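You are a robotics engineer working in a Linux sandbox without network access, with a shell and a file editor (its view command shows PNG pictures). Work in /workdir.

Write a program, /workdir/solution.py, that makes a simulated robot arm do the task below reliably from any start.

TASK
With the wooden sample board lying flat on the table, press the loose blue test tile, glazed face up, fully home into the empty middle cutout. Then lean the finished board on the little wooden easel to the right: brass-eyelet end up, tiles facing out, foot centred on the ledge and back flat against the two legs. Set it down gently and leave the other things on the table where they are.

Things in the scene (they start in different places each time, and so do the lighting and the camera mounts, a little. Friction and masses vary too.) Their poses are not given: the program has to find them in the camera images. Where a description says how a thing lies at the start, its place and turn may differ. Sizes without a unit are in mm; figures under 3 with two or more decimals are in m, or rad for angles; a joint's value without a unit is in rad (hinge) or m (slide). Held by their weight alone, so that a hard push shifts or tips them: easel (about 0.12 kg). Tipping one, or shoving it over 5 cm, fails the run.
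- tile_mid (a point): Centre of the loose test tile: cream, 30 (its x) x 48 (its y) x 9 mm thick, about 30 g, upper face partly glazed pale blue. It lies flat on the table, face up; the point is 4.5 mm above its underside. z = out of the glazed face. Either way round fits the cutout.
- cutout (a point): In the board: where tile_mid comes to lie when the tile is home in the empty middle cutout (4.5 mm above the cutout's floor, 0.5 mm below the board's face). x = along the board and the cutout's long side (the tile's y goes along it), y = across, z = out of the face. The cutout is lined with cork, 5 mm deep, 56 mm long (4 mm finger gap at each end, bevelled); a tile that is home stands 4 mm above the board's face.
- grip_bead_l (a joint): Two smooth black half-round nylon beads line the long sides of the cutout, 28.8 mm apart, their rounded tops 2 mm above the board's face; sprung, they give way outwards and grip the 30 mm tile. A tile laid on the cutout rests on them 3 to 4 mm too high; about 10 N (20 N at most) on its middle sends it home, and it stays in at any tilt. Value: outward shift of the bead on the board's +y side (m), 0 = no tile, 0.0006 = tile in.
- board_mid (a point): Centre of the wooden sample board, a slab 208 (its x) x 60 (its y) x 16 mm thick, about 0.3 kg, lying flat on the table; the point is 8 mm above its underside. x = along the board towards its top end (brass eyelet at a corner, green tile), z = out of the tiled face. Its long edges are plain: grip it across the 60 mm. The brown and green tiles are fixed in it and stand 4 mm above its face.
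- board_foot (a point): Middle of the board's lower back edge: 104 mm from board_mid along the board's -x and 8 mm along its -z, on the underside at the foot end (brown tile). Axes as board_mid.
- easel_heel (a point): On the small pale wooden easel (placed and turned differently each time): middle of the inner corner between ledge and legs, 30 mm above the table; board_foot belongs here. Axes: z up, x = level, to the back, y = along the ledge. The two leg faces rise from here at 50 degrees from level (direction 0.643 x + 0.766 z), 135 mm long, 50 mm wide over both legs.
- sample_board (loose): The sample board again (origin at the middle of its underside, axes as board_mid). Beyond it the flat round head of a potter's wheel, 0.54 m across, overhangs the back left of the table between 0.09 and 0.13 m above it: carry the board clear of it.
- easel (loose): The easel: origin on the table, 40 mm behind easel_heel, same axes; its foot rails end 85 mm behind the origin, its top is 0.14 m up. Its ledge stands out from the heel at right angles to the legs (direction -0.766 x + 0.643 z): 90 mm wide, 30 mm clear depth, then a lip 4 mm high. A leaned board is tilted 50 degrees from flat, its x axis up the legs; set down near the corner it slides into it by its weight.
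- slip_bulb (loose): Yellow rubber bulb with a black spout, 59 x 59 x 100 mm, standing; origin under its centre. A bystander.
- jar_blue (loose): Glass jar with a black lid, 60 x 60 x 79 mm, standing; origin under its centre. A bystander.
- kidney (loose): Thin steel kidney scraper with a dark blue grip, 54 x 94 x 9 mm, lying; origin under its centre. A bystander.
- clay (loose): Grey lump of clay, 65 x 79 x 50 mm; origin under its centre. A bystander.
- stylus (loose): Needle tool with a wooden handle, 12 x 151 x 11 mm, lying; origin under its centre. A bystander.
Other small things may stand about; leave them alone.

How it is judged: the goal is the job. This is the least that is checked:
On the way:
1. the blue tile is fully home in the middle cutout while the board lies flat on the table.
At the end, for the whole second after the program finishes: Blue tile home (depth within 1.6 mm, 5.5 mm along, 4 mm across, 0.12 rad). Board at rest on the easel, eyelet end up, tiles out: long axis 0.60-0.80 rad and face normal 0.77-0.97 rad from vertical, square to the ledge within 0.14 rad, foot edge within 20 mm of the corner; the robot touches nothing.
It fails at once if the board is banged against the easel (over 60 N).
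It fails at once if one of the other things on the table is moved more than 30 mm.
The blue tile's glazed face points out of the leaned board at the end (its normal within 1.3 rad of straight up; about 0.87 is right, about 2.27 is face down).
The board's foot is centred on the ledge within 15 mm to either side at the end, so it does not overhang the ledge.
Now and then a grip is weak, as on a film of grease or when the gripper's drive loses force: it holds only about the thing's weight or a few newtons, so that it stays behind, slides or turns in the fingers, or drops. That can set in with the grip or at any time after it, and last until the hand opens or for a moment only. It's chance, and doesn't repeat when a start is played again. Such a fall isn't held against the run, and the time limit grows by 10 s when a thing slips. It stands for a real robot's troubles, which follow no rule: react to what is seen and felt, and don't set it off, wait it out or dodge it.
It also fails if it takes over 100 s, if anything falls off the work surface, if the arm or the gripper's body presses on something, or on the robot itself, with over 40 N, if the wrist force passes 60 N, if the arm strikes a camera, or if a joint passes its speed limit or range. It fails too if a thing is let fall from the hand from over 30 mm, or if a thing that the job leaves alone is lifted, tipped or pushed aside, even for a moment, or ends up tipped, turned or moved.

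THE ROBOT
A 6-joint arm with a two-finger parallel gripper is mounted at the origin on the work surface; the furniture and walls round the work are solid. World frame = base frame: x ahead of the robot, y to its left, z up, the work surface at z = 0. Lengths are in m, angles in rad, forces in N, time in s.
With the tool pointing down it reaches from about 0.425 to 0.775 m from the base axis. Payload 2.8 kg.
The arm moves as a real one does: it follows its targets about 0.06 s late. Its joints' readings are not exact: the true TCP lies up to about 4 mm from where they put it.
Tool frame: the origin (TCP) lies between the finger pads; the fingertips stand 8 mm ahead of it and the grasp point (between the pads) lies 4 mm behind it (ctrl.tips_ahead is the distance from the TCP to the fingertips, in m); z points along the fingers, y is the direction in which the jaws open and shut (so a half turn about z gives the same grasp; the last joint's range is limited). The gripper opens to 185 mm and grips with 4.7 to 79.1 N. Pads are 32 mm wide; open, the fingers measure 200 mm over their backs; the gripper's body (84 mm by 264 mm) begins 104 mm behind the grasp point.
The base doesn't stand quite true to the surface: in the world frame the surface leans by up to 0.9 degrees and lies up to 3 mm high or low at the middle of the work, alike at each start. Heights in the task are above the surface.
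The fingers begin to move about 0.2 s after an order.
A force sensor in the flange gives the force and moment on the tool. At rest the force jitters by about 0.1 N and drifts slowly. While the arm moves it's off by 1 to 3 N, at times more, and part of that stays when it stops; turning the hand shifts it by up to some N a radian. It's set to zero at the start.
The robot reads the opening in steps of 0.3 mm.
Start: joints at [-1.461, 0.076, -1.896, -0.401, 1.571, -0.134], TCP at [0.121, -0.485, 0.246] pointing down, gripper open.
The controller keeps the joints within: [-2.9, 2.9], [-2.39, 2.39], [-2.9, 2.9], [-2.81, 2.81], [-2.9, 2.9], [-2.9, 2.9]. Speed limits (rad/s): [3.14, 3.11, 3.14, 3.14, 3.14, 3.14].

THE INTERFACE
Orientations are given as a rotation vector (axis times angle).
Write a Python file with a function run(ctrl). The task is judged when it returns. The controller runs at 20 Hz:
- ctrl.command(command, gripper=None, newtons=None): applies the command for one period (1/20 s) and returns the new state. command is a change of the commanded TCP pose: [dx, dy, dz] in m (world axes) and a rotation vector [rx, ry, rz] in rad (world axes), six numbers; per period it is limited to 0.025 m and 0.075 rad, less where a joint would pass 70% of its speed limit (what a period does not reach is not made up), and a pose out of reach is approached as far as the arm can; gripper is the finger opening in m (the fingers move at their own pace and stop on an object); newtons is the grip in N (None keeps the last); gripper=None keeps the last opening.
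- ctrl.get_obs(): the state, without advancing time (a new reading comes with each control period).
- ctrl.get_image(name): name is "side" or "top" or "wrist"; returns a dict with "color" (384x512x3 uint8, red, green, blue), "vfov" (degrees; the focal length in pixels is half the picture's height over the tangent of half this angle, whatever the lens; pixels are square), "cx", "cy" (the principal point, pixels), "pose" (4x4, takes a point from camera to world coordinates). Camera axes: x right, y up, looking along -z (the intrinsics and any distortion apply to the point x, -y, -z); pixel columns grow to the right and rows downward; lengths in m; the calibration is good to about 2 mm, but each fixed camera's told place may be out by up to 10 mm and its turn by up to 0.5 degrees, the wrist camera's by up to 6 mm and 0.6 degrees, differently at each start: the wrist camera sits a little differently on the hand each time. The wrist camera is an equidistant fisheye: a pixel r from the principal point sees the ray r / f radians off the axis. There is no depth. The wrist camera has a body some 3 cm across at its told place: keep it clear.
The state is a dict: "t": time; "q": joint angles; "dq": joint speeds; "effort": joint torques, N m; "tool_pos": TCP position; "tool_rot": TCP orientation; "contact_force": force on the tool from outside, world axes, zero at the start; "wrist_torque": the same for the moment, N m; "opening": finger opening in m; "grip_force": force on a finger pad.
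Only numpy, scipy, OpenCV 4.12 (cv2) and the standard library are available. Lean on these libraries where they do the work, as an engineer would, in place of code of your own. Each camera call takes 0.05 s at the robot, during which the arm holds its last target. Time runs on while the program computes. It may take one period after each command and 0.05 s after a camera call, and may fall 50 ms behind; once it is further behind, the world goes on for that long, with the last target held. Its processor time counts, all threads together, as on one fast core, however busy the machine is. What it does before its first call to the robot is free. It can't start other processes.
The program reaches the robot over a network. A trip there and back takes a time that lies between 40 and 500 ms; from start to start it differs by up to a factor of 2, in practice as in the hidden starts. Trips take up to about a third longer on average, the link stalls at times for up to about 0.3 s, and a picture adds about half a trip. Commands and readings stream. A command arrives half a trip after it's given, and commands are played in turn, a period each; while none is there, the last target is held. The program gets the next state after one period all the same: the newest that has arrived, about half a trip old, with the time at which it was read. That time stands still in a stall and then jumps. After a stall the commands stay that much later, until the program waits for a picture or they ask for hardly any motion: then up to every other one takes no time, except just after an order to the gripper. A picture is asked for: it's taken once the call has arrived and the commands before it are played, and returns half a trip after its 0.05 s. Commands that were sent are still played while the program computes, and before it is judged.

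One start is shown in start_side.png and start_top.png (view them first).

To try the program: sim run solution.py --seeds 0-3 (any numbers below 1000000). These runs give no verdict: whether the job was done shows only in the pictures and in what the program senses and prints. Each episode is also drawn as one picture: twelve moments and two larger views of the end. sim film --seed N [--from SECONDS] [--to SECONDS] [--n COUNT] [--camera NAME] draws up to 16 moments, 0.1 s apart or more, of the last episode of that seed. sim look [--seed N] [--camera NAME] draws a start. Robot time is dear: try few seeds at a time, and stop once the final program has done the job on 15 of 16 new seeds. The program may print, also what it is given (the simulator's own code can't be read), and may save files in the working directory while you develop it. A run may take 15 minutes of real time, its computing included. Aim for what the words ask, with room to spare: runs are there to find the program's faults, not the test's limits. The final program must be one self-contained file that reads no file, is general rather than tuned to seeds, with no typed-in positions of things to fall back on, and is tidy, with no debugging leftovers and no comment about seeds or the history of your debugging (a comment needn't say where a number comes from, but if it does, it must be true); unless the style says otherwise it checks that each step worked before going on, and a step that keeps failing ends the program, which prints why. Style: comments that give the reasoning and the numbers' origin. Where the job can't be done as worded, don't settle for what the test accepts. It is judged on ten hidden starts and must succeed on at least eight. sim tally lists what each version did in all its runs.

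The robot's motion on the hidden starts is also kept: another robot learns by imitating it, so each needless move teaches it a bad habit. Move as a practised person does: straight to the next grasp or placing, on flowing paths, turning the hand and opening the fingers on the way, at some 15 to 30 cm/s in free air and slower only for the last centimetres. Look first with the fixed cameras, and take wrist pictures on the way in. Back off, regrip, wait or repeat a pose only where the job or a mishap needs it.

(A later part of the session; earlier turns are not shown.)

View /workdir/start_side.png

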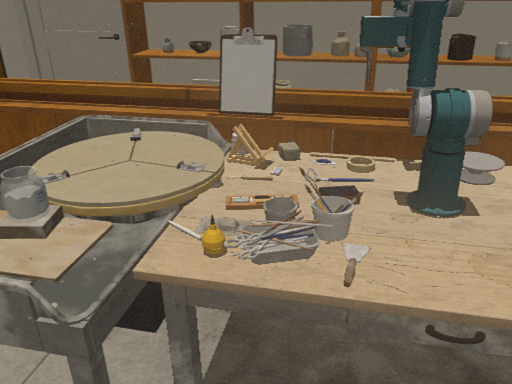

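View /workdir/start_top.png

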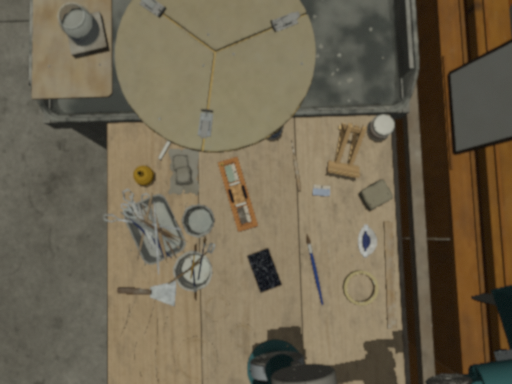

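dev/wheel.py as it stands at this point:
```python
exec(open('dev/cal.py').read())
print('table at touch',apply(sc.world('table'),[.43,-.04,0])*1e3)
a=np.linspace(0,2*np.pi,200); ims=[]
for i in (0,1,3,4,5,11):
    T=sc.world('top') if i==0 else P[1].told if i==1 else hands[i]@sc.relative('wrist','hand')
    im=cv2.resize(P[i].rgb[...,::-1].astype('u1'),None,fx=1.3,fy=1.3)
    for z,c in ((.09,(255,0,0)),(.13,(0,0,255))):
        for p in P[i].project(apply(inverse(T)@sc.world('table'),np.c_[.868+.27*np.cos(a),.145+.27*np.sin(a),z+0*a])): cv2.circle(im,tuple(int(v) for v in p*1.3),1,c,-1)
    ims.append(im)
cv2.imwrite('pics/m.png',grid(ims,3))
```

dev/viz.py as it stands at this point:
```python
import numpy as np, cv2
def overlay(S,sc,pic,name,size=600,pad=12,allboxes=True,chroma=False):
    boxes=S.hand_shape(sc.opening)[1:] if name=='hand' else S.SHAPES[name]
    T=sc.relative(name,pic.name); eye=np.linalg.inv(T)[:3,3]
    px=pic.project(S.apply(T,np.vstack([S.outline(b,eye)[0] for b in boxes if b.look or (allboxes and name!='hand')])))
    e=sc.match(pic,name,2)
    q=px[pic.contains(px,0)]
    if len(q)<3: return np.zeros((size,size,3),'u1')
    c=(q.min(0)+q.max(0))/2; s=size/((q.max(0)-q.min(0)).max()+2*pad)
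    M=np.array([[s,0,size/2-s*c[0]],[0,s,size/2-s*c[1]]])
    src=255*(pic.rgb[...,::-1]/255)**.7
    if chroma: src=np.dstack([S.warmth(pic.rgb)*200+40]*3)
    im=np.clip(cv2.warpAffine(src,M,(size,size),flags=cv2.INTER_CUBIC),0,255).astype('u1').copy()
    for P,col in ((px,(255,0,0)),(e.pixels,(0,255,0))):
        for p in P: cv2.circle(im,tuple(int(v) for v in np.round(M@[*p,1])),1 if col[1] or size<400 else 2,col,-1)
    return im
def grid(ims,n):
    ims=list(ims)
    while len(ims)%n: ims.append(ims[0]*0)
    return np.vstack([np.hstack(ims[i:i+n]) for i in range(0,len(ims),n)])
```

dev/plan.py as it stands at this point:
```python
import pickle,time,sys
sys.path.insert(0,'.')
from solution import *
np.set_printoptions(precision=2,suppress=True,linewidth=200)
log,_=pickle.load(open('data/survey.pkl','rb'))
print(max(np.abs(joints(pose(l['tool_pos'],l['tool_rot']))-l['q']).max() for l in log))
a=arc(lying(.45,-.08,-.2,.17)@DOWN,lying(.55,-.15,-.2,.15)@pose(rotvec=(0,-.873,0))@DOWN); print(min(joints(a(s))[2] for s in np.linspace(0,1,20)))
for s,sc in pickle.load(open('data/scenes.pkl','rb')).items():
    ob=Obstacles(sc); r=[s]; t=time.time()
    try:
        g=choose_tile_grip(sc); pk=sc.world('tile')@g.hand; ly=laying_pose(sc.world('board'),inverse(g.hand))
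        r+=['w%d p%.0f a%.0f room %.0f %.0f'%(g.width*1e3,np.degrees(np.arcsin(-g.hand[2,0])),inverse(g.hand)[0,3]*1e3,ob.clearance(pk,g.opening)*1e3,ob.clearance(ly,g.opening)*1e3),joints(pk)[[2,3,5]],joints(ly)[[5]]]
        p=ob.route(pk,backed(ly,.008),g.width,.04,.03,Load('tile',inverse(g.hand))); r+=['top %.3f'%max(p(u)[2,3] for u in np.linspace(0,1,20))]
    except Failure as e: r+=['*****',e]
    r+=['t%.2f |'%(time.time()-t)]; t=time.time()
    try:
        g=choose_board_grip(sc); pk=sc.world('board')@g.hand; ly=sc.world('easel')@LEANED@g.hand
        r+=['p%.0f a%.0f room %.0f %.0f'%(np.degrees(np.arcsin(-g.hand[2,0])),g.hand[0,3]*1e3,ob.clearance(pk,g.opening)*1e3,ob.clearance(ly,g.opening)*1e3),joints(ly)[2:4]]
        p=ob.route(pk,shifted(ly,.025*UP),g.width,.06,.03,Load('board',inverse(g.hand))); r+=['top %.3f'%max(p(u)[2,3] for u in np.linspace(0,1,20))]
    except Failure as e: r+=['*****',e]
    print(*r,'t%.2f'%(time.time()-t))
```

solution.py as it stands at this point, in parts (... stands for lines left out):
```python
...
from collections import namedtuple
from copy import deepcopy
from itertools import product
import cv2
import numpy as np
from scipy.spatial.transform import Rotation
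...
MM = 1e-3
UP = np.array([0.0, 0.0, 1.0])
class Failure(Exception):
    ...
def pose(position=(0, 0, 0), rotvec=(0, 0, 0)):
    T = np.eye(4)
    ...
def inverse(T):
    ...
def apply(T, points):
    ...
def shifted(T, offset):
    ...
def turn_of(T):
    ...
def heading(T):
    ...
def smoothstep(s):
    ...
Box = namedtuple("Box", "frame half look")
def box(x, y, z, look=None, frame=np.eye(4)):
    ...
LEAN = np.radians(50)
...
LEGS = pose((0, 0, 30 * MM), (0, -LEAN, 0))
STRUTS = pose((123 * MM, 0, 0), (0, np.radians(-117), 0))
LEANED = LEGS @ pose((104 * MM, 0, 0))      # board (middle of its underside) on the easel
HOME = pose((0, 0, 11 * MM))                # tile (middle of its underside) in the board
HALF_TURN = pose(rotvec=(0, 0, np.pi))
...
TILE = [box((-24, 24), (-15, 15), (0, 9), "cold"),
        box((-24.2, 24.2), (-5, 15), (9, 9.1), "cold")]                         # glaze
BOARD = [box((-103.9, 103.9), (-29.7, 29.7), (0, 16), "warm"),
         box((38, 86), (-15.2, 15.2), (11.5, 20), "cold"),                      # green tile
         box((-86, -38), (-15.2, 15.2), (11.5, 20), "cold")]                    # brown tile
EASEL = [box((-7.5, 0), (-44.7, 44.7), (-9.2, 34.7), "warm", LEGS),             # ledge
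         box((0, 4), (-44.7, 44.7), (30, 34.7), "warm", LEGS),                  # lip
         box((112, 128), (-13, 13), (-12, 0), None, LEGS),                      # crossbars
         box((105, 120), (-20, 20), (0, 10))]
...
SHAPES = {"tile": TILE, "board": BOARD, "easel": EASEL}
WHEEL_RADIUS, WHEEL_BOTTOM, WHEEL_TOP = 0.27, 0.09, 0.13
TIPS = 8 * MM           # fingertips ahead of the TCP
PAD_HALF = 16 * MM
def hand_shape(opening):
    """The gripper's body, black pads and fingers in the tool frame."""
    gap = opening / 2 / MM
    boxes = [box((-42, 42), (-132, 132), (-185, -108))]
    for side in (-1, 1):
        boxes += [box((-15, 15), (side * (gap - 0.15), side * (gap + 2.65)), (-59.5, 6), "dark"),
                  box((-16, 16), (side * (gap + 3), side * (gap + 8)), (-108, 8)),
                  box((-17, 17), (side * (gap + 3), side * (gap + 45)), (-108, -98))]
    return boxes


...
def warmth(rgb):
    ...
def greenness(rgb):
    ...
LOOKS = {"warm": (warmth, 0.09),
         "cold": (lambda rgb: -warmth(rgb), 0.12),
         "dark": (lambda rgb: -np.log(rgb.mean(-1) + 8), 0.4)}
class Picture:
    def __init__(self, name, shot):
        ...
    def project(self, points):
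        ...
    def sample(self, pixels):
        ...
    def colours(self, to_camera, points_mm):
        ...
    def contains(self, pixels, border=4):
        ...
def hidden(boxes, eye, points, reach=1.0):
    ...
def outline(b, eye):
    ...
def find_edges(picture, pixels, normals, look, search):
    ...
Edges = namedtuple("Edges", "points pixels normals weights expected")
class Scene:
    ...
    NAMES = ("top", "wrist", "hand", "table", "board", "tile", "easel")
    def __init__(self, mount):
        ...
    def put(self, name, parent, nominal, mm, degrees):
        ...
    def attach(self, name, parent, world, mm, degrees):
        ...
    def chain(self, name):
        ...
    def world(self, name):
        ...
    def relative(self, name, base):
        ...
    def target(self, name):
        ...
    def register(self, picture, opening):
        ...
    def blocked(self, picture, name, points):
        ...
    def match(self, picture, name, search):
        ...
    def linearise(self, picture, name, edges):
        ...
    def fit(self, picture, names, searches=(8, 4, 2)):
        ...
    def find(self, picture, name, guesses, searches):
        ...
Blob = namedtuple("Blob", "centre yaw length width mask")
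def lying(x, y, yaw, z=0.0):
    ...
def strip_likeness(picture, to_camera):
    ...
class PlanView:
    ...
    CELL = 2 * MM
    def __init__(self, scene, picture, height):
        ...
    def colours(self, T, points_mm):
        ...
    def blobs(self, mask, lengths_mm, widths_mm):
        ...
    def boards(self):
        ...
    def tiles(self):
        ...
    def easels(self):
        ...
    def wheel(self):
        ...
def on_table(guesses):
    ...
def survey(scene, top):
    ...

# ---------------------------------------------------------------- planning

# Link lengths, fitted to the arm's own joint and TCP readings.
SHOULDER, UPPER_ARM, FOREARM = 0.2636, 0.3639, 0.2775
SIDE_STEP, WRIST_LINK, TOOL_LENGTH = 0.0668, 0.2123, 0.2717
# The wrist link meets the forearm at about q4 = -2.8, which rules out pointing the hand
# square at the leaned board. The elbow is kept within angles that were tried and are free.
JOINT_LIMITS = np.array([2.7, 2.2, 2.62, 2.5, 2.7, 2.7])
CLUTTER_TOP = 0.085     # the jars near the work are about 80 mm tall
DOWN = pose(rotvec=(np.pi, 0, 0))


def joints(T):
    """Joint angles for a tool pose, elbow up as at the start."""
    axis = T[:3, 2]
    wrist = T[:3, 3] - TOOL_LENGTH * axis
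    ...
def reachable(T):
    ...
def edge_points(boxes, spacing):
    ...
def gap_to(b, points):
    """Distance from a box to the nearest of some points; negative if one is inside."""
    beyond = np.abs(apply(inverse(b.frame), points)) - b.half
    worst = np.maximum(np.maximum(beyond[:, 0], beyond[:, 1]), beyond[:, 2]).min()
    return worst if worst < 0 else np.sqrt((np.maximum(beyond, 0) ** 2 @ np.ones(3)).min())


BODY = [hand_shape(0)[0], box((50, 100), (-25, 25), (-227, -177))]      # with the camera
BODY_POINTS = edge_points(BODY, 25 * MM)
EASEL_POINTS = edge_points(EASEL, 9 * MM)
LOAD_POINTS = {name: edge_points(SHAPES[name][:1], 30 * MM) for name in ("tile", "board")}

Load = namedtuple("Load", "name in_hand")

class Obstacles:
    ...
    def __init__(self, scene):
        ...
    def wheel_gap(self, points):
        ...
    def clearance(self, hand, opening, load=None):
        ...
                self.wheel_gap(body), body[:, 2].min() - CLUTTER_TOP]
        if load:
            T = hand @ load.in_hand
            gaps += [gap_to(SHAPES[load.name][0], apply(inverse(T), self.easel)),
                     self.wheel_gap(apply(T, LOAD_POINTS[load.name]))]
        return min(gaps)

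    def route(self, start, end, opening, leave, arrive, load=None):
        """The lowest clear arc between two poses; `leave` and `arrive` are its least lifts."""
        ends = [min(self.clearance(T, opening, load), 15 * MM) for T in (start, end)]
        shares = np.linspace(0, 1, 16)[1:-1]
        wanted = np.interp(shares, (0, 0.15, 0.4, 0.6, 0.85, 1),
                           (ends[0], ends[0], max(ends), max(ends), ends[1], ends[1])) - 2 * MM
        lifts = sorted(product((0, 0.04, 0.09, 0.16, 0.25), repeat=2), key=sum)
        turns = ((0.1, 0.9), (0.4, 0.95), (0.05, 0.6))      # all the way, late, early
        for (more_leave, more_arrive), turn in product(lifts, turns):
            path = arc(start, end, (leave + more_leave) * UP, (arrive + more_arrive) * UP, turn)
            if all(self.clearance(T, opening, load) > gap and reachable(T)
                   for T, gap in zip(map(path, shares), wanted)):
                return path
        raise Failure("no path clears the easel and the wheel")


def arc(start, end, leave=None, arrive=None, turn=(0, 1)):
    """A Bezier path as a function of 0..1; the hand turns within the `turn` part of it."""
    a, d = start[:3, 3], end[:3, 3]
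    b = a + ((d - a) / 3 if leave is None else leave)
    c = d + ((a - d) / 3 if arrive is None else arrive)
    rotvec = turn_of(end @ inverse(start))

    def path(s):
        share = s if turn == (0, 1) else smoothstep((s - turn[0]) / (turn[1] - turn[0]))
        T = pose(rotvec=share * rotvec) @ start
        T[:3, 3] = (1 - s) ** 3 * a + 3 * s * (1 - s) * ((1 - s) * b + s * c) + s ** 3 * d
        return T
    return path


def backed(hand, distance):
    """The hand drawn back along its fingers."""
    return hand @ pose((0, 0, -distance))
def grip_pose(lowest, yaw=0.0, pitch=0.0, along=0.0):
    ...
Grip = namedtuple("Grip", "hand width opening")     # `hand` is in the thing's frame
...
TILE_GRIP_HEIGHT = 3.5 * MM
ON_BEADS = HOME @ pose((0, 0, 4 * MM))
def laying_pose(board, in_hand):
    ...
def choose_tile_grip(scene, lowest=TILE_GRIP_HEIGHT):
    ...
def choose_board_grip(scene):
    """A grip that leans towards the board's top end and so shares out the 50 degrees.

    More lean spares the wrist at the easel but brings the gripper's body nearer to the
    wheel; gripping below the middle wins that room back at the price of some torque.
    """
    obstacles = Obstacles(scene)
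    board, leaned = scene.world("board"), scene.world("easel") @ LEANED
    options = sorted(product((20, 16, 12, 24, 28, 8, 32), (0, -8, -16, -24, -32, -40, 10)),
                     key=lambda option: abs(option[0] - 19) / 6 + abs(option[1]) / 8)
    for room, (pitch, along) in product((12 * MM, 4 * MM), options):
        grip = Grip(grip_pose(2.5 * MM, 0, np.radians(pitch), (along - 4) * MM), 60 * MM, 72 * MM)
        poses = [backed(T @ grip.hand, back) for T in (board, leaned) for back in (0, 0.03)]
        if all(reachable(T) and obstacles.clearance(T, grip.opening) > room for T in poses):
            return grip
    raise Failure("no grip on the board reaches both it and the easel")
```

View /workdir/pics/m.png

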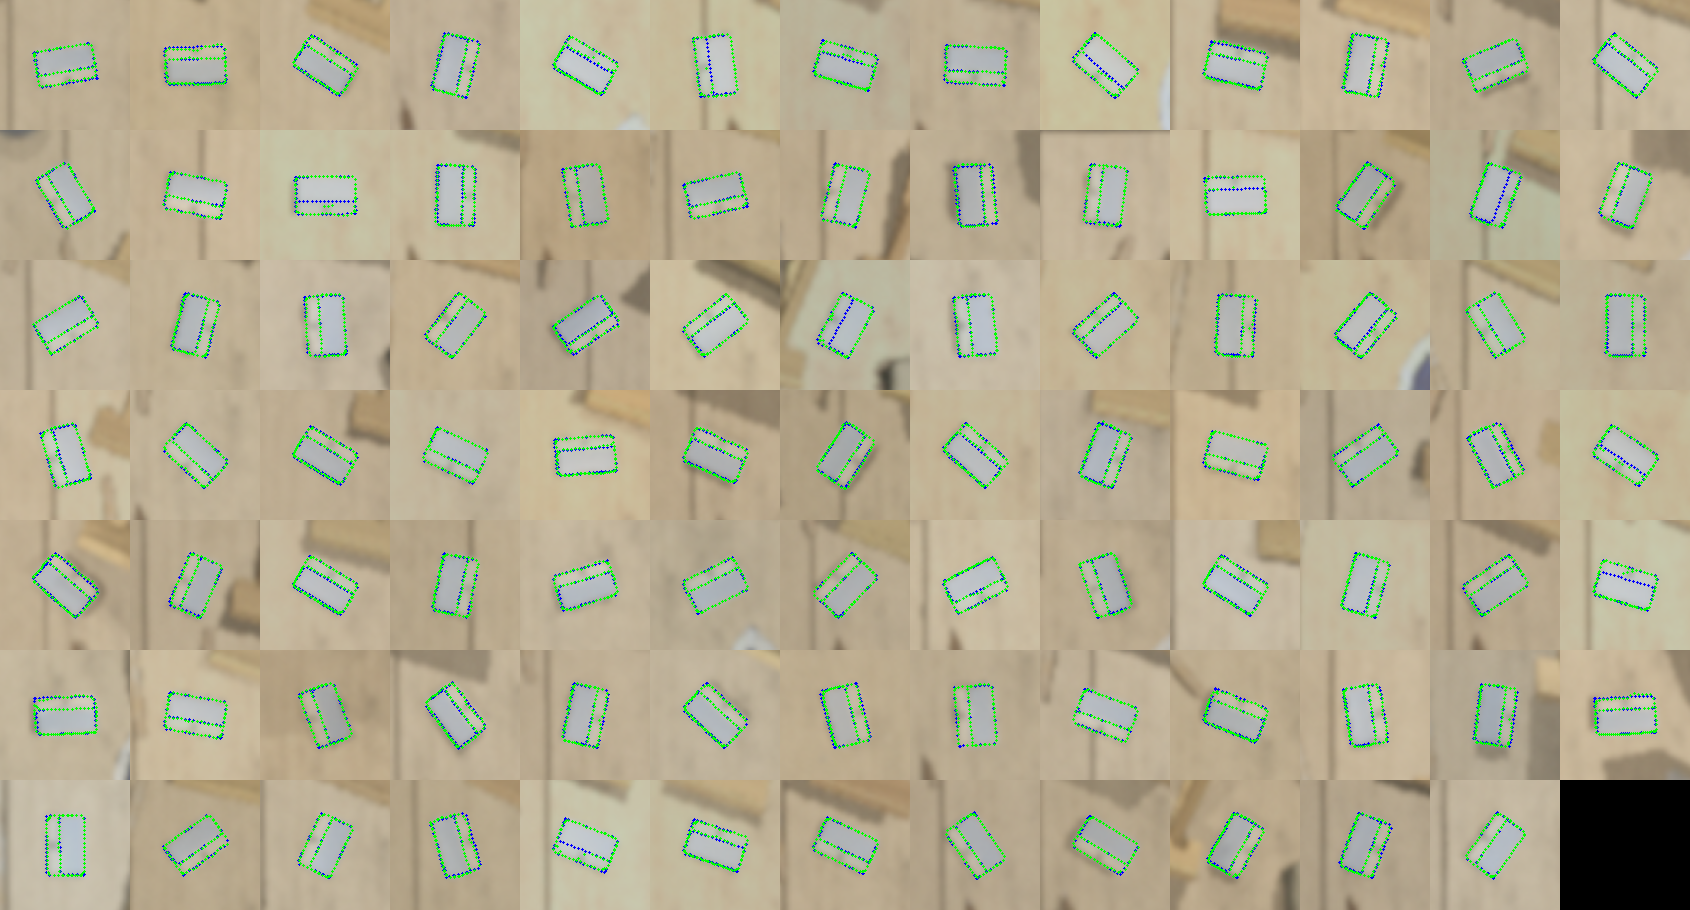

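```bash
cd /workdir; python3 - <<'E'
s=open('dev/p2_shapes.py').read()
s=s.replace('''    """The gripper's body, black pads and fingers in the tool frame."""''','''    """What the wrist camera sees of the gripper: its underside, pads, fingers and slides."""''')
s=s.replace("boxes = [box((-42, 42), (-132, 132), (-185, -108))]","boxes = [box((-200, 10), (-132, 132), (-185, -108))]")
open('dev/p2_shapes.py','w').write(s)
s=open('dev/p5_plan.py').read()
s=s.replace("2.62, 2.5, 2.7","2.6, 2.6, 2.7").replace("The elbow is kept within angles that were tried and are free.","All limits leave 0.2 rad or so to spare.")
s=s.replace("BODY = [hand_shape(0)[0], box((50, 100), (-25, 25), (-227, -177))]      # with the camera","BODY = [box((-42, 42), (-132, 132), (-185, -108)),      # the gripper's body\n        box((50, 100), (-25, 25), (-227, -177))]        # the wrist camera")
i=s.index("    def route(");j=s.index("def arc(")
s=s[:i]+'''    def route(self, start, end, opening, leave, arrive, load=None):
        """The shortest clear arc between two poses, which rises by at least the lifts given."""
        ends = [min(self.clearance(T, opening, load) - MM, ROOM) for T in (start, end)]
        shares = np.array([8, 4, 12, 2, 14, 6, 10, 1, 15, 3, 13, 5, 11, 7, 9]) / 16
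        wanted = np.interp(shares, (0.15, 0.4, 0.6, 0.85), (ends[0], ROOM, ROOM, ends[1]))
        inward = -(start[:3, 3] + end[:3, 3]) * (1, 1, 0)       # away from wheel and easel
        inward /= np.linalg.norm(inward)
        lifts = (0, 0.04, 0.09, 0.16, 0.25)
        detours = sorted(product(lifts, lifts, (0, 0.025, 0.06)), key=sum)
        turns = ((0.1, 0.9), (0.4, 0.95), (0.05, 0.6))          # all the way, late, early
        best, least_short = None, 4 * MM
        for (first, second, bow), turn in product(detours, turns):
            path = arc(start, end, (leave + first) * UP + 0.4 * bow * inward,
                       (arrive + second) * UP + bow * inward, turn)
            short = 0.0
            for T, gap in zip(map(path, shares), wanted):
                short = max(short, gap - self.clearance(T, opening, load) if reachable(T) else 1)
                if short >= least_short:
                    break
            if short == 0:
                return path
            if short < least_short:
                best, least_short = path, short
        if best is None:
            raise Failure("no path clears the easel and the wheel")
        return best


'''+s[j:]
s=s.replace("DOWN = pose(","ROOM = 10 * MM          # wanted round the hand; the wheel's place is good to about 5 mm\nDOWN = pose(")
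i=s.index("    options = sorted(product((20");j=s.index('    raise Failure("no grip on')
s=s[:i]+'''    options = sorted(product(range(6, 33, 2), (0, -8, -16, -24, -32, -40, 10)),
                     key=lambda option: abs(option[0] - 19) / 6 + abs(option[1]) / 10)
    for room, (pitch, along) in product((ROOM, ROOM / 2), options):
        # Leaning pads bear mostly on their lower corner, some 4 mm ahead of their middle.
        grip = Grip(grip_pose(2.5 * MM, 0, np.radians(pitch), (along - 4) * MM), 60 * MM, 72 * MM)
        if all(reachable(T) and obstacles.clearance(T, grip.opening) > gap
               for thing, gap in ((board, room), (leaned, ROOM / 2))
               for T in (thing @ grip.hand, backed(thing @ grip.hand, 0.03))):
            return grip
'''+s[j:]
open('dev/p5_plan.py','w').write(s)
E
cat > dev/p6_arm.py <<'E'
# ---------------------------------------------------------------- the arm

PERIOD = 0.05
STIFFNESS = 30 / MM     # of the arm pressing down on the table, as measured


class Arm:
    """Smooth moves, gripping and pressing over a link whose readings come late."""

    def __init__(self, ctrl):
        self.ctrl = ctrl
        self.state = ctrl.get_obs()
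        self.commanded = self.reading()
        self.lag = 12       # periods from a command to its echo; `picture` measures it
        self.picture_times = []

    def reading(self):
        return pose(self.state["tool_pos"], self.state["tool_rot"])

    def step(self, T=None, opening=None, newtons=None):
        """Command one period; False if no new reading came, as in a stall of the link."""
        T = self.commanded if T is None else T
        change = np.r_[T[:3, 3] - self.commanded[:3, 3], turn_of(T @ inverse(self.commanded))]
        before = self.state["t"]
        self.state, self.commanded = self.ctrl.command(change, opening, newtons), T
        return self.state["t"] > before

    def picture(self, name):
        before = self.state["t"]
        shot = self.ctrl.get_image(name)
        self.state = self.ctrl.get_obs()
        if before > 0:
            # A picture takes 1.5 trips and a period; an echo takes a trip and about 0.15 s.
            self.picture_times.append(self.state["t"] - before)
            trip = (np.median(self.picture_times) - PERIOD) / 1.5
            self.lag = int(np.clip(round((trip + 0.15) / PERIOD), 6, 18))
        return Picture(name, shot)

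    def holds(self, width):
        return abs(self.state["opening"] - width) < 3 * MM

    def follow(self, path, speed=0.3, opening=None, holding=None):
        """Run along a path from rest to rest; stop early if a held width is lost."""
        shares = np.linspace(0, 1, 25)
        poses = [path(s) for s in shares]
        travel = np.linalg.norm(np.diff([T[:3, 3] for T in poses], axis=0), axis=1)
        turns = Rotation.from_matrix([T[:3, :3] for T in poses])
        turn = (turns[1:] * turns[:-1].inv()).magnitude()
        swing = np.abs(np.diff([joints(T) for T in poses], axis=0)).max(1)
        # The controller drops motion beyond 1.5 rad/s of the tool or 2.2 rad/s of a joint.
        effort = np.r_[0, np.cumsum(np.max([travel / speed, turn / 1.2, swing / 1.6], 0) + 1e-6)]
        # A smoothstep peaks at 1.5 times its mean speed; the root limits its acceleration.
        duration = max(1.5 * effort[-1], np.sqrt(2.5 * effort[-1]))
        count = int(np.ceil(duration / PERIOD))
        clock, rate = 0.0, 1.0
        while clock < count and rate > 0:
            clock += rate
            self.step(path(np.interp(smoothstep(clock / count) * effort[-1], effort, shares)),
                      opening)
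            opening = None
            if rate < 1 or (holding and not self.holds(holding)):
                rate -= 0.125
        return rate == 1

    def line(self, T, speed=0.1, **how):
        return self.follow(arc(self.commanded, T), speed, **how)

    def await_opening(self, opening):
        for _ in range(60):
            if abs(self.state["opening"] - opening) < 1.5 * MM:
                return
            self.step()
        raise Failure("the fingers do not reach the opening ordered")

    def release(self, opening):
        self.step(opening=opening)
        self.await_opening(opening)

    def grasp(self, width, newtons):
        """Close the fingers; True if they stop at that width and really squeeze."""
        self.step(opening=width - 10 * MM, newtons=newtons)
        fresh = 0
        while fresh < self.lag + 20 and self.state["opening"] > width - 5 * MM:
            fresh += self.step()
            if self.holds(width) and self.state["grip_force"] > 0.6 * newtons:
                return True
        return False

    def push_down(self, enough, limit, travel):
        """Sink until `enough` newtons are felt or `travel` is used up; True if they are felt.

        Commands still on their way are counted as force to come, so that the force stays
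        near `limit` even on meeting something rigid.
        """
        forces = []
        while len(forces) < 4:      # the sensor's offset changes with every move
            if self.step():
                forces.append(self.state["contact_force"][2])
        zero, steps, felt = np.median(forces), [], 0
        for _ in range(round(12 / PERIOD)):
            force = self.state["contact_force"][2] - zero
            felt = felt + 1 if force > enough else 0
            if felt == 2 or sum(steps) >= travel:
                break
            spare = (limit - force) / STIFFNESS
            steps.append(max(min(spare / self.lag, spare - sum(steps[1 - self.lag:])), 0))
            fresh = self.step(shifted(self.commanded, -steps[-1] * UP))
            while not fresh:
                fresh = self.step()
        if felt == 2:
            self.step(shifted(self.commanded, sum(steps[-self.lag:]) * UP))
        return felt == 2


E
cat > dev/p7_job.py <<'E'
# ---------------------------------------------------------------- the job

TRIES = 4
TILE_GRIP_FORCE, BOARD_GRIP_FORCE = 25, 60      # many times their weights, 0.3 and 3 N


class Job:
    def __init__(self, ctrl):
        self.arm = Arm(ctrl)
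        top = self.arm.picture("top")
        wrist = self.arm.picture("wrist")
        self.scene = Scene(mount=inverse(self.arm.reading()) @ wrist.told)
        survey(self.scene, top)
        # The wide-open pads show how the camera really sits on the hand.
        self.scene.register(wrist, self.arm.state["opening"])
        self.scene.fit(wrist, ["hand"], (14, 8, 4, 2))

    def look(self):
        picture = self.arm.picture("wrist")
        self.scene.register(picture, self.arm.state["opening"])
        return picture

    def travel(self, end, opening, leave=0.0, arrive=0.0):
        """Move the empty hand, setting its opening on the way."""
        path = Obstacles(self.scene).route(self.arm.commanded, end, opening, leave, arrive)
        self.arm.follow(path, opening=opening)
        self.arm.await_opening(opening)

    def carry(self, name, width, end, leave, arrive):
        load = Load(name, self.scene.relative(name, "hand"))
        path = Obstacles(self.scene).route(self.arm.commanded, end, width, leave, arrive, load)
        return self.arm.follow(path, speed=0.25, holding=width)

    def loosen(self, name, mm, degrees):
        """Allow for a thing having slid on the table."""
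        self.scene.put(name, "table", self.scene.relative(name, "table"),
                       (mm, mm, 0), (0, 0, degrees))

    def overviews(self, spot):
        """After a mishap: pictures from high above a spot, from one side and the other."""
        for sideways in (0.0, 0.07, -0.07):
            x, y = np.clip(spot[0], 0.44, 0.52), spot[1] + sideways
            view = lying(x, y, np.arctan2(y, x), 0.19) @ DOWN
            self.travel(view, self.arm.state["opening"] if sideways else 0.11, leave=0.08)
            yield self.look()

    # ------------------------------------------------------------ the tile

    def approach_tile(self):
        """Take a picture on the way in; with the next one it gives heights by parallax."""
        scene, opening = self.scene, 0.11
        tile = scene.world("tile")
        start_yaw = heading(self.arm.commanded)
        yaw = start_yaw + 0.75 * (heading(tile @ choose_tile_grip(scene).hand) - start_yaw)
        corners = apply(tile, 1.3 * LOAD_POINTS["tile"])
        for offset in ((-20, -110), (-60, -90), (20, -100), (-70, -50), (0, -60), (-40, 0), (0, 0)):
            view = lying(*(tile[:2, 3] + np.array(offset) * MM), yaw, 0.18) @ DOWN
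            eye = (view @ scene.relative("wrist", "hand"))[:3, 3]
            if reachable(view) and not any(
                    hidden(boxes, apply(inverse(T), eye), apply(inverse(T), corners)).any()
                    for T, boxes in ((view, hand_shape(opening)), (scene.world("easel"), EASEL))):
                break
        self.travel(view, opening)
        picture = self.look()
        scene.fit(picture, ["hand", "easel", "board"], (14, 8, 4, 2))
        if not self.find_tile(picture, near=scene.relative("tile", "table")):
            self.search_tile()

    def find_tile(self, picture, near=None):
        """Find the tile afresh, on the table or on the board."""
        scene = self.scene
        guesses = PlanView(scene, picture, 9 * MM).tiles()
        if near is not None:
            guesses = [T for T in guesses if np.linalg.norm((T - near)[:3, 3]) < 0.03] + [near]
            return scene.find(picture, "tile", on_table(guesses), (3, 2, 2))

        def over_board(T):
            return all(abs((scene.relative("table", "board") @ T)[:2, 3]) < BOARD[0].half[:2])

        raised = [("table", shifted(T, 16 * MM * UP), (10, 10, 2), (5, 5, 10))
                  for T in PlanView(scene, picture, 25 * MM).tiles() if over_board(T)]
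        flat = on_table(T for T in guesses if not over_board(T))
        return scene.find(picture, "tile", [*raised, *flat], (3, 2, 2))

    def search_tile(self):
        spot = self.scene.world("tile")[:3, 3]
        if not any(self.find_tile(picture) for picture in self.overviews(spot)):
            raise Failure("the tile is not to be seen lying face up")

    def pick_tile(self):
        """Grip the tile; returns the grip, or None if the fingers have nothing firm."""
        scene, arm = self.scene, self.arm
        # On the board the fingertips have to stay above the beads and the fixed tiles.
        on_board = scene.relative("tile", "table")[2, 3] > 8 * MM
        grip = choose_tile_grip(scene, 5 * MM if on_board else TILE_GRIP_HEIGHT)
        self.travel(shifted(scene.target("tile") @ grip.hand, 25 * MM * UP), grip.opening,
                    arrive=0.04 * (arm.commanded[2, 3] > 0.1))
        if scene.fit(self.look(), ["tile", "easel", "board"], (3, 2, 2))["tile"] < 0.5:
            return None
        arm.line(scene.target("tile") @ grip.hand)
        return grip if arm.grasp(grip.width, TILE_GRIP_FORCE) else None

    def lay_tile(self, grip):
        """Carry the tile to the cutout and let it go on the beads; False if it is lost."""
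        scene, arm = self.scene, self.arm
        scene.put("tile", "hand", inverse(grip.hand), (1.5, 1.5, 0.4), (1, 1, 1.5))
        above = shifted(laying_pose(scene.target("board"), inverse(grip.hand)), 12 * MM * UP)
        if not self.carry("tile", grip.width, above, leave=0.05, arrive=0.015):
            return False
        picture = self.look()
        if scene.fit(picture, ["board", "easel"])["board"] < 0.5:
            raise Failure("the board is not where it was seen before")
        if scene.fit(picture, ["tile"], (4, 2, 2))["tile"] < 0.4 or not arm.holds(grip.width):
            return False
        # Tile and cutout are in the same picture, so the camera's errors cancel.
        arm.line(laying_pose(scene.target("board"), scene.relative("tile", "hand")), speed=0.05)
        arm.release(grip.width + 6 * MM)
        return True

    def tile_lines_up(self):
        """Whether the tile lies over the cutout, well within what the beads will guide in."""
        T = self.scene.relative("tile", "board")
        return abs(T[0, 3]) < 3.5 * MM and abs(T[1, 3]) < 2 * MM and abs(T[1, 0]) < 0.08

    def press_tile(self):
        """Press the laid tile with the closed fingertips; False if it does not go home."""
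        scene, arm = self.scene, self.arm
        board = scene.target("board")
        laid = inverse(board) @ arm.commanded @ scene.relative("tile", "hand")
        scene.put("tile", "board", laid, (2, 2, 0.7), (2, 2, 3))
        yaw = heading(inverse(board) @ arm.commanded)
        ready = grip_pose(26 * MM, yaw)         # 2 to 3 mm above the tile
        arm.line(board @ ready)
        if scene.fit(self.look(), ["board", "tile"], (3, 2, 2))["tile"] < 0.4:
            return False
        if not self.tile_lines_up():
            return False
        arm.step(opening=0.0)
        arm.await_opening(0.0)
        # The beads give way at 20 N at most. A tile that is home has its face 20 mm up the
        # board, one on the beads 23 mm or more.
        pressed = arm.push_down(enough=23, limit=31, travel=10 * MM)
        height = apply(inverse(scene.target("board")) @ arm.reading(), (0, 0, TIPS))[2]
        return pressed and height < 21.7 * MM

    def fit_tile(self):
        self.approach_tile()
        for _ in range(TRIES):
            grip = self.pick_tile()
            if grip and self.lay_tile(grip) and self.press_tile():
                return
            print("The tile slipped or is not home; looking for it again.")
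            self.arm.release(max(self.arm.state["opening"] + 6 * MM, 38 * MM))
            self.search_tile()
        raise Failure(f"the tile is not home after {TRIES} tries")

    # ------------------------------------------------------------ the board

    def find_board(self, picture):
        """Find the board afresh: on the easel, or wherever it fell."""
        scene = self.scene
        poses = [scene.relative("easel", "table") @ LEANED,
                 *PlanView(scene, picture, 16 * MM).boards()]
        return scene.find(picture, "board", [("table", T, 8, 6) for T in poses], (14, 8, 4, 2))

    def pick_board(self):
        scene, arm = self.scene, self.arm
        grip = choose_board_grip(scene)
        self.travel(backed(scene.target("board") @ grip.hand, 30 * MM), grip.opening,
                    leave=0.012, arrive=0.04 * (arm.commanded[2, 3] > 0.1))
        if scene.fit(self.look(), ["board", "easel"], (6, 3, 2))["board"] < 0.5:
            return None
        arm.line(scene.target("board") @ grip.hand)
        return grip if arm.grasp(grip.width, BOARD_GRIP_FORCE) else None

    def set_board_down(self, grip):
        """Carry the board to the easel and stand it in the corner; False if it is lost."""
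        scene, arm = self.scene, self.arm
        scene.put("board", "hand", inverse(grip.hand), (3, 1, 2), (1, 3, 1))
        above = shifted(scene.target("easel") @ LEANED @ grip.hand, 20 * MM * UP)
        if not self.carry("board", grip.width, above, leave=0.06, arrive=0.03):
            return False
        # A weak grip lets the board slide, or turn about the axis through the pads.
        turned = [("hand", pose(rotvec=(0, np.radians(angle), 0)) @ inverse(grip.hand),
                   (8, 1, 3), (1, 6, 1)) for angle in (0, 15, -15, 30, -30, 45, -45)]
        if not (scene.find(self.look(), "board", turned, (10, 5, 2)) and arm.holds(grip.width)):
            return False
        goal = scene.target("easel") @ LEANED @ scene.relative("hand", "board")
        # Straight down into the V of ledge and legs: the light easel bears a vertical load,
        # whereas a level push would shove it before the sensor felt anything.
        if not arm.line(shifted(goal, 2.5 * MM * UP), speed=0.05, holding=grip.width):
            return False
        arm.push_down(enough=1.8, limit=24, travel=6 * MM)
        arm.release(grip.opening)
        arm.line(shifted(backed(arm.commanded, 30 * MM), 20 * MM * UP), speed=0.2)
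        return self.find_board(self.look())

    def board_leans(self):
        """Whether the board stands in the easel's corner, with half the task's tolerances."""
        off = inverse(LEANED) @ self.scene.relative("board", "easel")
        foot = apply(off, (-104 * MM, 0, 0)) + (104 * MM, 0, 0)
        return np.abs(foot).max() < 8 * MM and np.abs(turn_of(off)).max() < 0.06

    def lean_board(self):
        del self.scene.parent["tile"]       # from now on it is part of the board
        self.loosen("board", 2, 1)
        for _ in range(TRIES):
            grip = self.pick_board()
            if not (grip and self.set_board_down(grip)):
                print("The board slipped; looking for it again.")
                self.arm.release(72 * MM)
                if not any(map(self.find_board, self.overviews(self.arm.commanded[:3, 3]))):
                    raise Failure("the board is not to be seen lying face up")
            if self.board_leans():
                return
        raise Failure(f"the board is not leaning properly after {TRIES} tries")


def run(ctrl):
    try:
        job = Job(ctrl)
        job.fit_tile()
        job.lean_board()
        print("Done: the tile is home and the board leans on the easel.")
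    except Failure as reason:
        print(f"Stopped: {reason}.")
E
cat > dev/hook.py <<'E'

# ---- development logging
import pickle, time, sys, traceback
np.set_printoptions(precision=1,suppress=True,linewidth=200)
LOG=[];PICS=[];OUT=[];_A=[]
def say(*a):
    OUT.append('%5.1f '%_A[0].state['t']+' '.join(str(x) for x in a)); print(OUT[-1])
def six(T): return np.r_[T[:3,3]*1e3,np.degrees(turn_of(T))]
def save(): pickle.dump((LOG,PICS,OUT),open(_A[1],'wb'))
def wrap(cls,name,after):
    f=getattr(cls,name)
    def g(self,*a,**k):
        n=len(LOG); r=f(self,*a,**k); after(self,r,a,n); return r
    setattr(cls,name,g)
wrap(Arm,'__init__',lambda s,r,a,n:_A.extend([s,'/workdir/data/run_%d.pkl'%(time.time()*1e6)]))
wrap(Arm,'step',lambda s,r,a,n:LOG.append(dict(s.state,cmd=s.commanded)))
def _snap():
    if PICS and len(_A)>2: PICS[-1]['scene']={k:(v.copy() if hasattr(v,'copy') else v) for k,v in vars(_A[2].scene).items()}
def _pic(s,r,a,n): PICS.append(dict(name=r.name,color=r.rgb.astype('u1'),pose=r.told,cx=r.centre[0],cy=r.centre[1],vfov=np.degrees(2*np.arctan(192/r.focal)),obs=s.state,cmd=s.commanded))
wrap(Arm,'picture',_pic)
wrap(Job,'__init__',lambda s,r,a,n:(_A.append(s),_snap(),say(_A[1])))
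def _fit(s,r,a,n):
    if len(_A)>2 and s is _A[2].scene:
        _snap()
        if min(r.values())<.8: say('  fit',{k:round(float(v),2) for k,v in r.items()})
    s.last={k:round(float(v),2) for k,v in r.items()}
wrap(Scene,'fit',_fit)
wrap(Scene,'find',lambda s,r,a,n:(_snap(),a[0].name=='wrist' and say('  find',a[1],r,s.last,a[1] in s.parent and six(s.relative(a[1],s.parent[a[1]])))))
wrap(Job,'pick_tile',lambda s,r,a,n:say('pick_tile',r and (r.width,six(inverse(s.scene.target('tile')@r.hand)@s.arm.reading())),'lag',s.arm.lag,'tilez %.1f'%(s.scene.target('tile')[2,3]*1e3),'cam',s.scene.error[6:12]*1e3))
def _fz(n): f=np.array([l['contact_force'][2] for l in LOG[n:]]); return 'dFz %.1f'%(f.max()-np.median(f[:4])) if len(f) else ''
wrap(Job,'lay_tile',lambda s,r,a,n:say('lay',r,'tile in hand',s.scene.relative('tile','hand')[:3,3]*1e3,_fz(-28)))
wrap(Job,'press_tile',lambda s,r,a,n:say('press',r,'tile',s.scene.relative('tile','board')[:3,3]*1e3,'yaw %.3f'%s.scene.relative('tile','board')[1,0],'tips',1e3*apply(inverse(s.scene.target("board"))@s.arm.reading(),(0,0,TIPS))))
wrap(Arm,'push_down',lambda s,r,a,n:say('  push',r,'%.1fs'%((len(LOG)-n)/20),'sank %.1f'%(1e3*(LOG[n+3]['tool_pos'][2]-LOG[-1]['tool_pos'][2])),_fz(n)))
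wrap(Arm,'release',lambda s,r,a,n:say('  release',_fz(n-12)))
wrap(Job,'pick_board',lambda s,r,a,n:say('pick_board',r and six(inverse(r.hand))))
wrap(Job,'board_leans',lambda s,r,a,n:say('leans',r,six(inverse(LEANED)@s.scene.relative('board','easel'))))
_run=run
def run(ctrl):
    try: _run(ctrl)
    except Exception: traceback.print_exc(file=sys.stdout)
    finally: save()
E
cat > dev/mk.sh <<'E'
cd /workdir; cat dev/p[0-9]_*.py > solution.py; cat solution.py dev/hook.py > dev/dbg.py
E
sh dev/mk.sh; sed -i 's/.025\*UP/.02*UP/; s/backed(ly,.008),g.width,.04,.03/shifted(ly,.012*UP),g.width,.05,.015/' dev/plan.py; python3 dev/plan.py > data/plan.txt; grep -E '\*\*\*|top 0.2|t0\.[1-9]' data/plan.txt; sim run dev/dbg.py --seeds 0
```

```text
19 w48 p-0 a8 room 14 5 [-2.09 -1.22  1.55] [1.77] top 0.045 t0.01 | ***** no grip on the board reaches both it and the easel t0.04
21 ***** the gripper has no room to take the tile t0.03 | p10 a-3 room 12 7 [-2.39 -2.53] top 0.152 t0.02
82 w30 p-0 a-0 room 19 50 [-2.35 -1.41 -1.56] [-0.22] top 0.048 t0.01 | p18 a-2 room 17 7 [-2.24 -2.04] ***** no path clears the easel and the wheel t0.16
87 w48 p-0 a-0 room 11 5 [-1.97 -1.14 -1.55] [1.62] top 0.152 t0.11 | p18 a-2 room 20 7 [-2.25 -2.06] top 0.154 t0.04
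seed 0: ran (28.37 s, 0.23 s of it while the program computed)
  peaks (forces smoothed over 0.04 s; joint_speed as a share of its limit): {'wrist_N': 24.87, 'joint_speed': 0.5}
  printed:
      0.7 /workdir/data/run_1799217857419429.pkl
      3.2   fit {'hand': 1.0, 'easel': 0.97, 'board': 0.0}
      3.2   find tile True {'tile': 0.94} [ 453.8 -122.8    0.     0.     0.   -79.7]
      5.0   fit {'tile': 0.94, 'easel': 0.94, 'board': 0.0}
      6.4 pick_tile (0.03, array([ 0.3,  0.2, -0.3, -0.1,  0.1,  0. ])) lag 8 tilez -2.9 cam [-2.   3.8 -0.7  1.1 -7.2 -4.9]
      9.8   release dFz 1.2
      9.8 lay True tile in hand [-0.1 -0.3 11.6] dFz 1.1
     10.7   fit {'board': 0.99, 'tile': 0.72}
     16.3   push True 4.9s sank 6.7 dFz 23.7
     16.3 press True tile [ 1.2  0.3 14.4] yaw -0.005 tips [ 2.4  0.1 20.1]
     19.4 pick_board [   6.1   -0.    13.8 -177.8   -0.    28.2]
     21.7   find board True {'board': 0.88} [  6.6  -0.   15.  177.6   0.  -29.4]
     25.1   push True 2.5s sank 3.8 dFz 3.0
     25.7   release dFz 5.0
     26.9   find board True {'board': 0.95} [ 617.2 -161.1  109.5   -5.6  -49.8  -11.7]
     26.9 leans True [-0.1 -0.5 -0.1  0.   0.   0.2]
    Done: the tile is home and the board leans on the easel.
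seed 0 drawn, picture: /workdir/pics/film_4_0.png
1 run
```

View /workdir/pics/film_4_0.png

```bash
cd /workdir; cat > dev/show.py <<'E'
import pickle,sys,glob
sys.path.insert(0,'.')
import solution as S
from solution import *
from viz import *
f=sorted(glob.glob('data/run_*'))[int(sys.argv[1])] if len(sys.argv[1])<5 else glob.glob('data/run_*%s*'%sys.argv[1])[0]
LOG,PICS,OUT=pickle.load(open(f,'rb')); ims=[]
for d in PICS[2:14]:
    p=Picture(d['name'],d); k=1.25; im=cv2.resize(d['color'][:320,:,::-1],None,fx=k,fy=k)
    if 'scene' in d:
        sc=Scene(np.eye(4)); vars(sc).update(d['scene'])
        for n in SHAPES:
            if n in sc.parent:
                for q in sc.match(p,n,2).pixels: cv2.circle(im,tuple(int(v) for v in np.round((q+.5)*k-.5)),0,(0,255,0),-1)
    cv2.putText(im,'%.1f'%d['obs']['t'],(5,390),0,.6,(255,255,255)); ims.append(im)
g=grid(ims,3); W=g.shape[1]; pl=np.full((300,W,3),255,'u1'); t=np.array([l['t'] for l in LOG])
for s in range(int(t[-1])+1): x=int(s/t[-1]*W); cv2.line(pl,(x,0),(x,300),(220,)*3); cv2.putText(pl,str(s),(x,10),0,.35,(0,0,0))
for y,c in (([250-8*l['contact_force'][2] for l in LOG],(0,0,255)),([290-1200*l['tool_pos'][2] for l in LOG],(255,0,0)),([290-2000*l['opening'] for l in LOG],(0,160,0)),([290-2*l['grip_force'] for l in LOG],(0,0,0))):
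    cv2.polylines(pl,[np.int32(np.c_[t/t[-1]*W,y])],False,c)
cv2.imwrite('pics/%s.png'%(sys.argv[2] if len(sys.argv)>2 else 'm'),np.vstack([g,pl]))
E
python3 dev/show.py -1
```

View /workdir/pics/m.png

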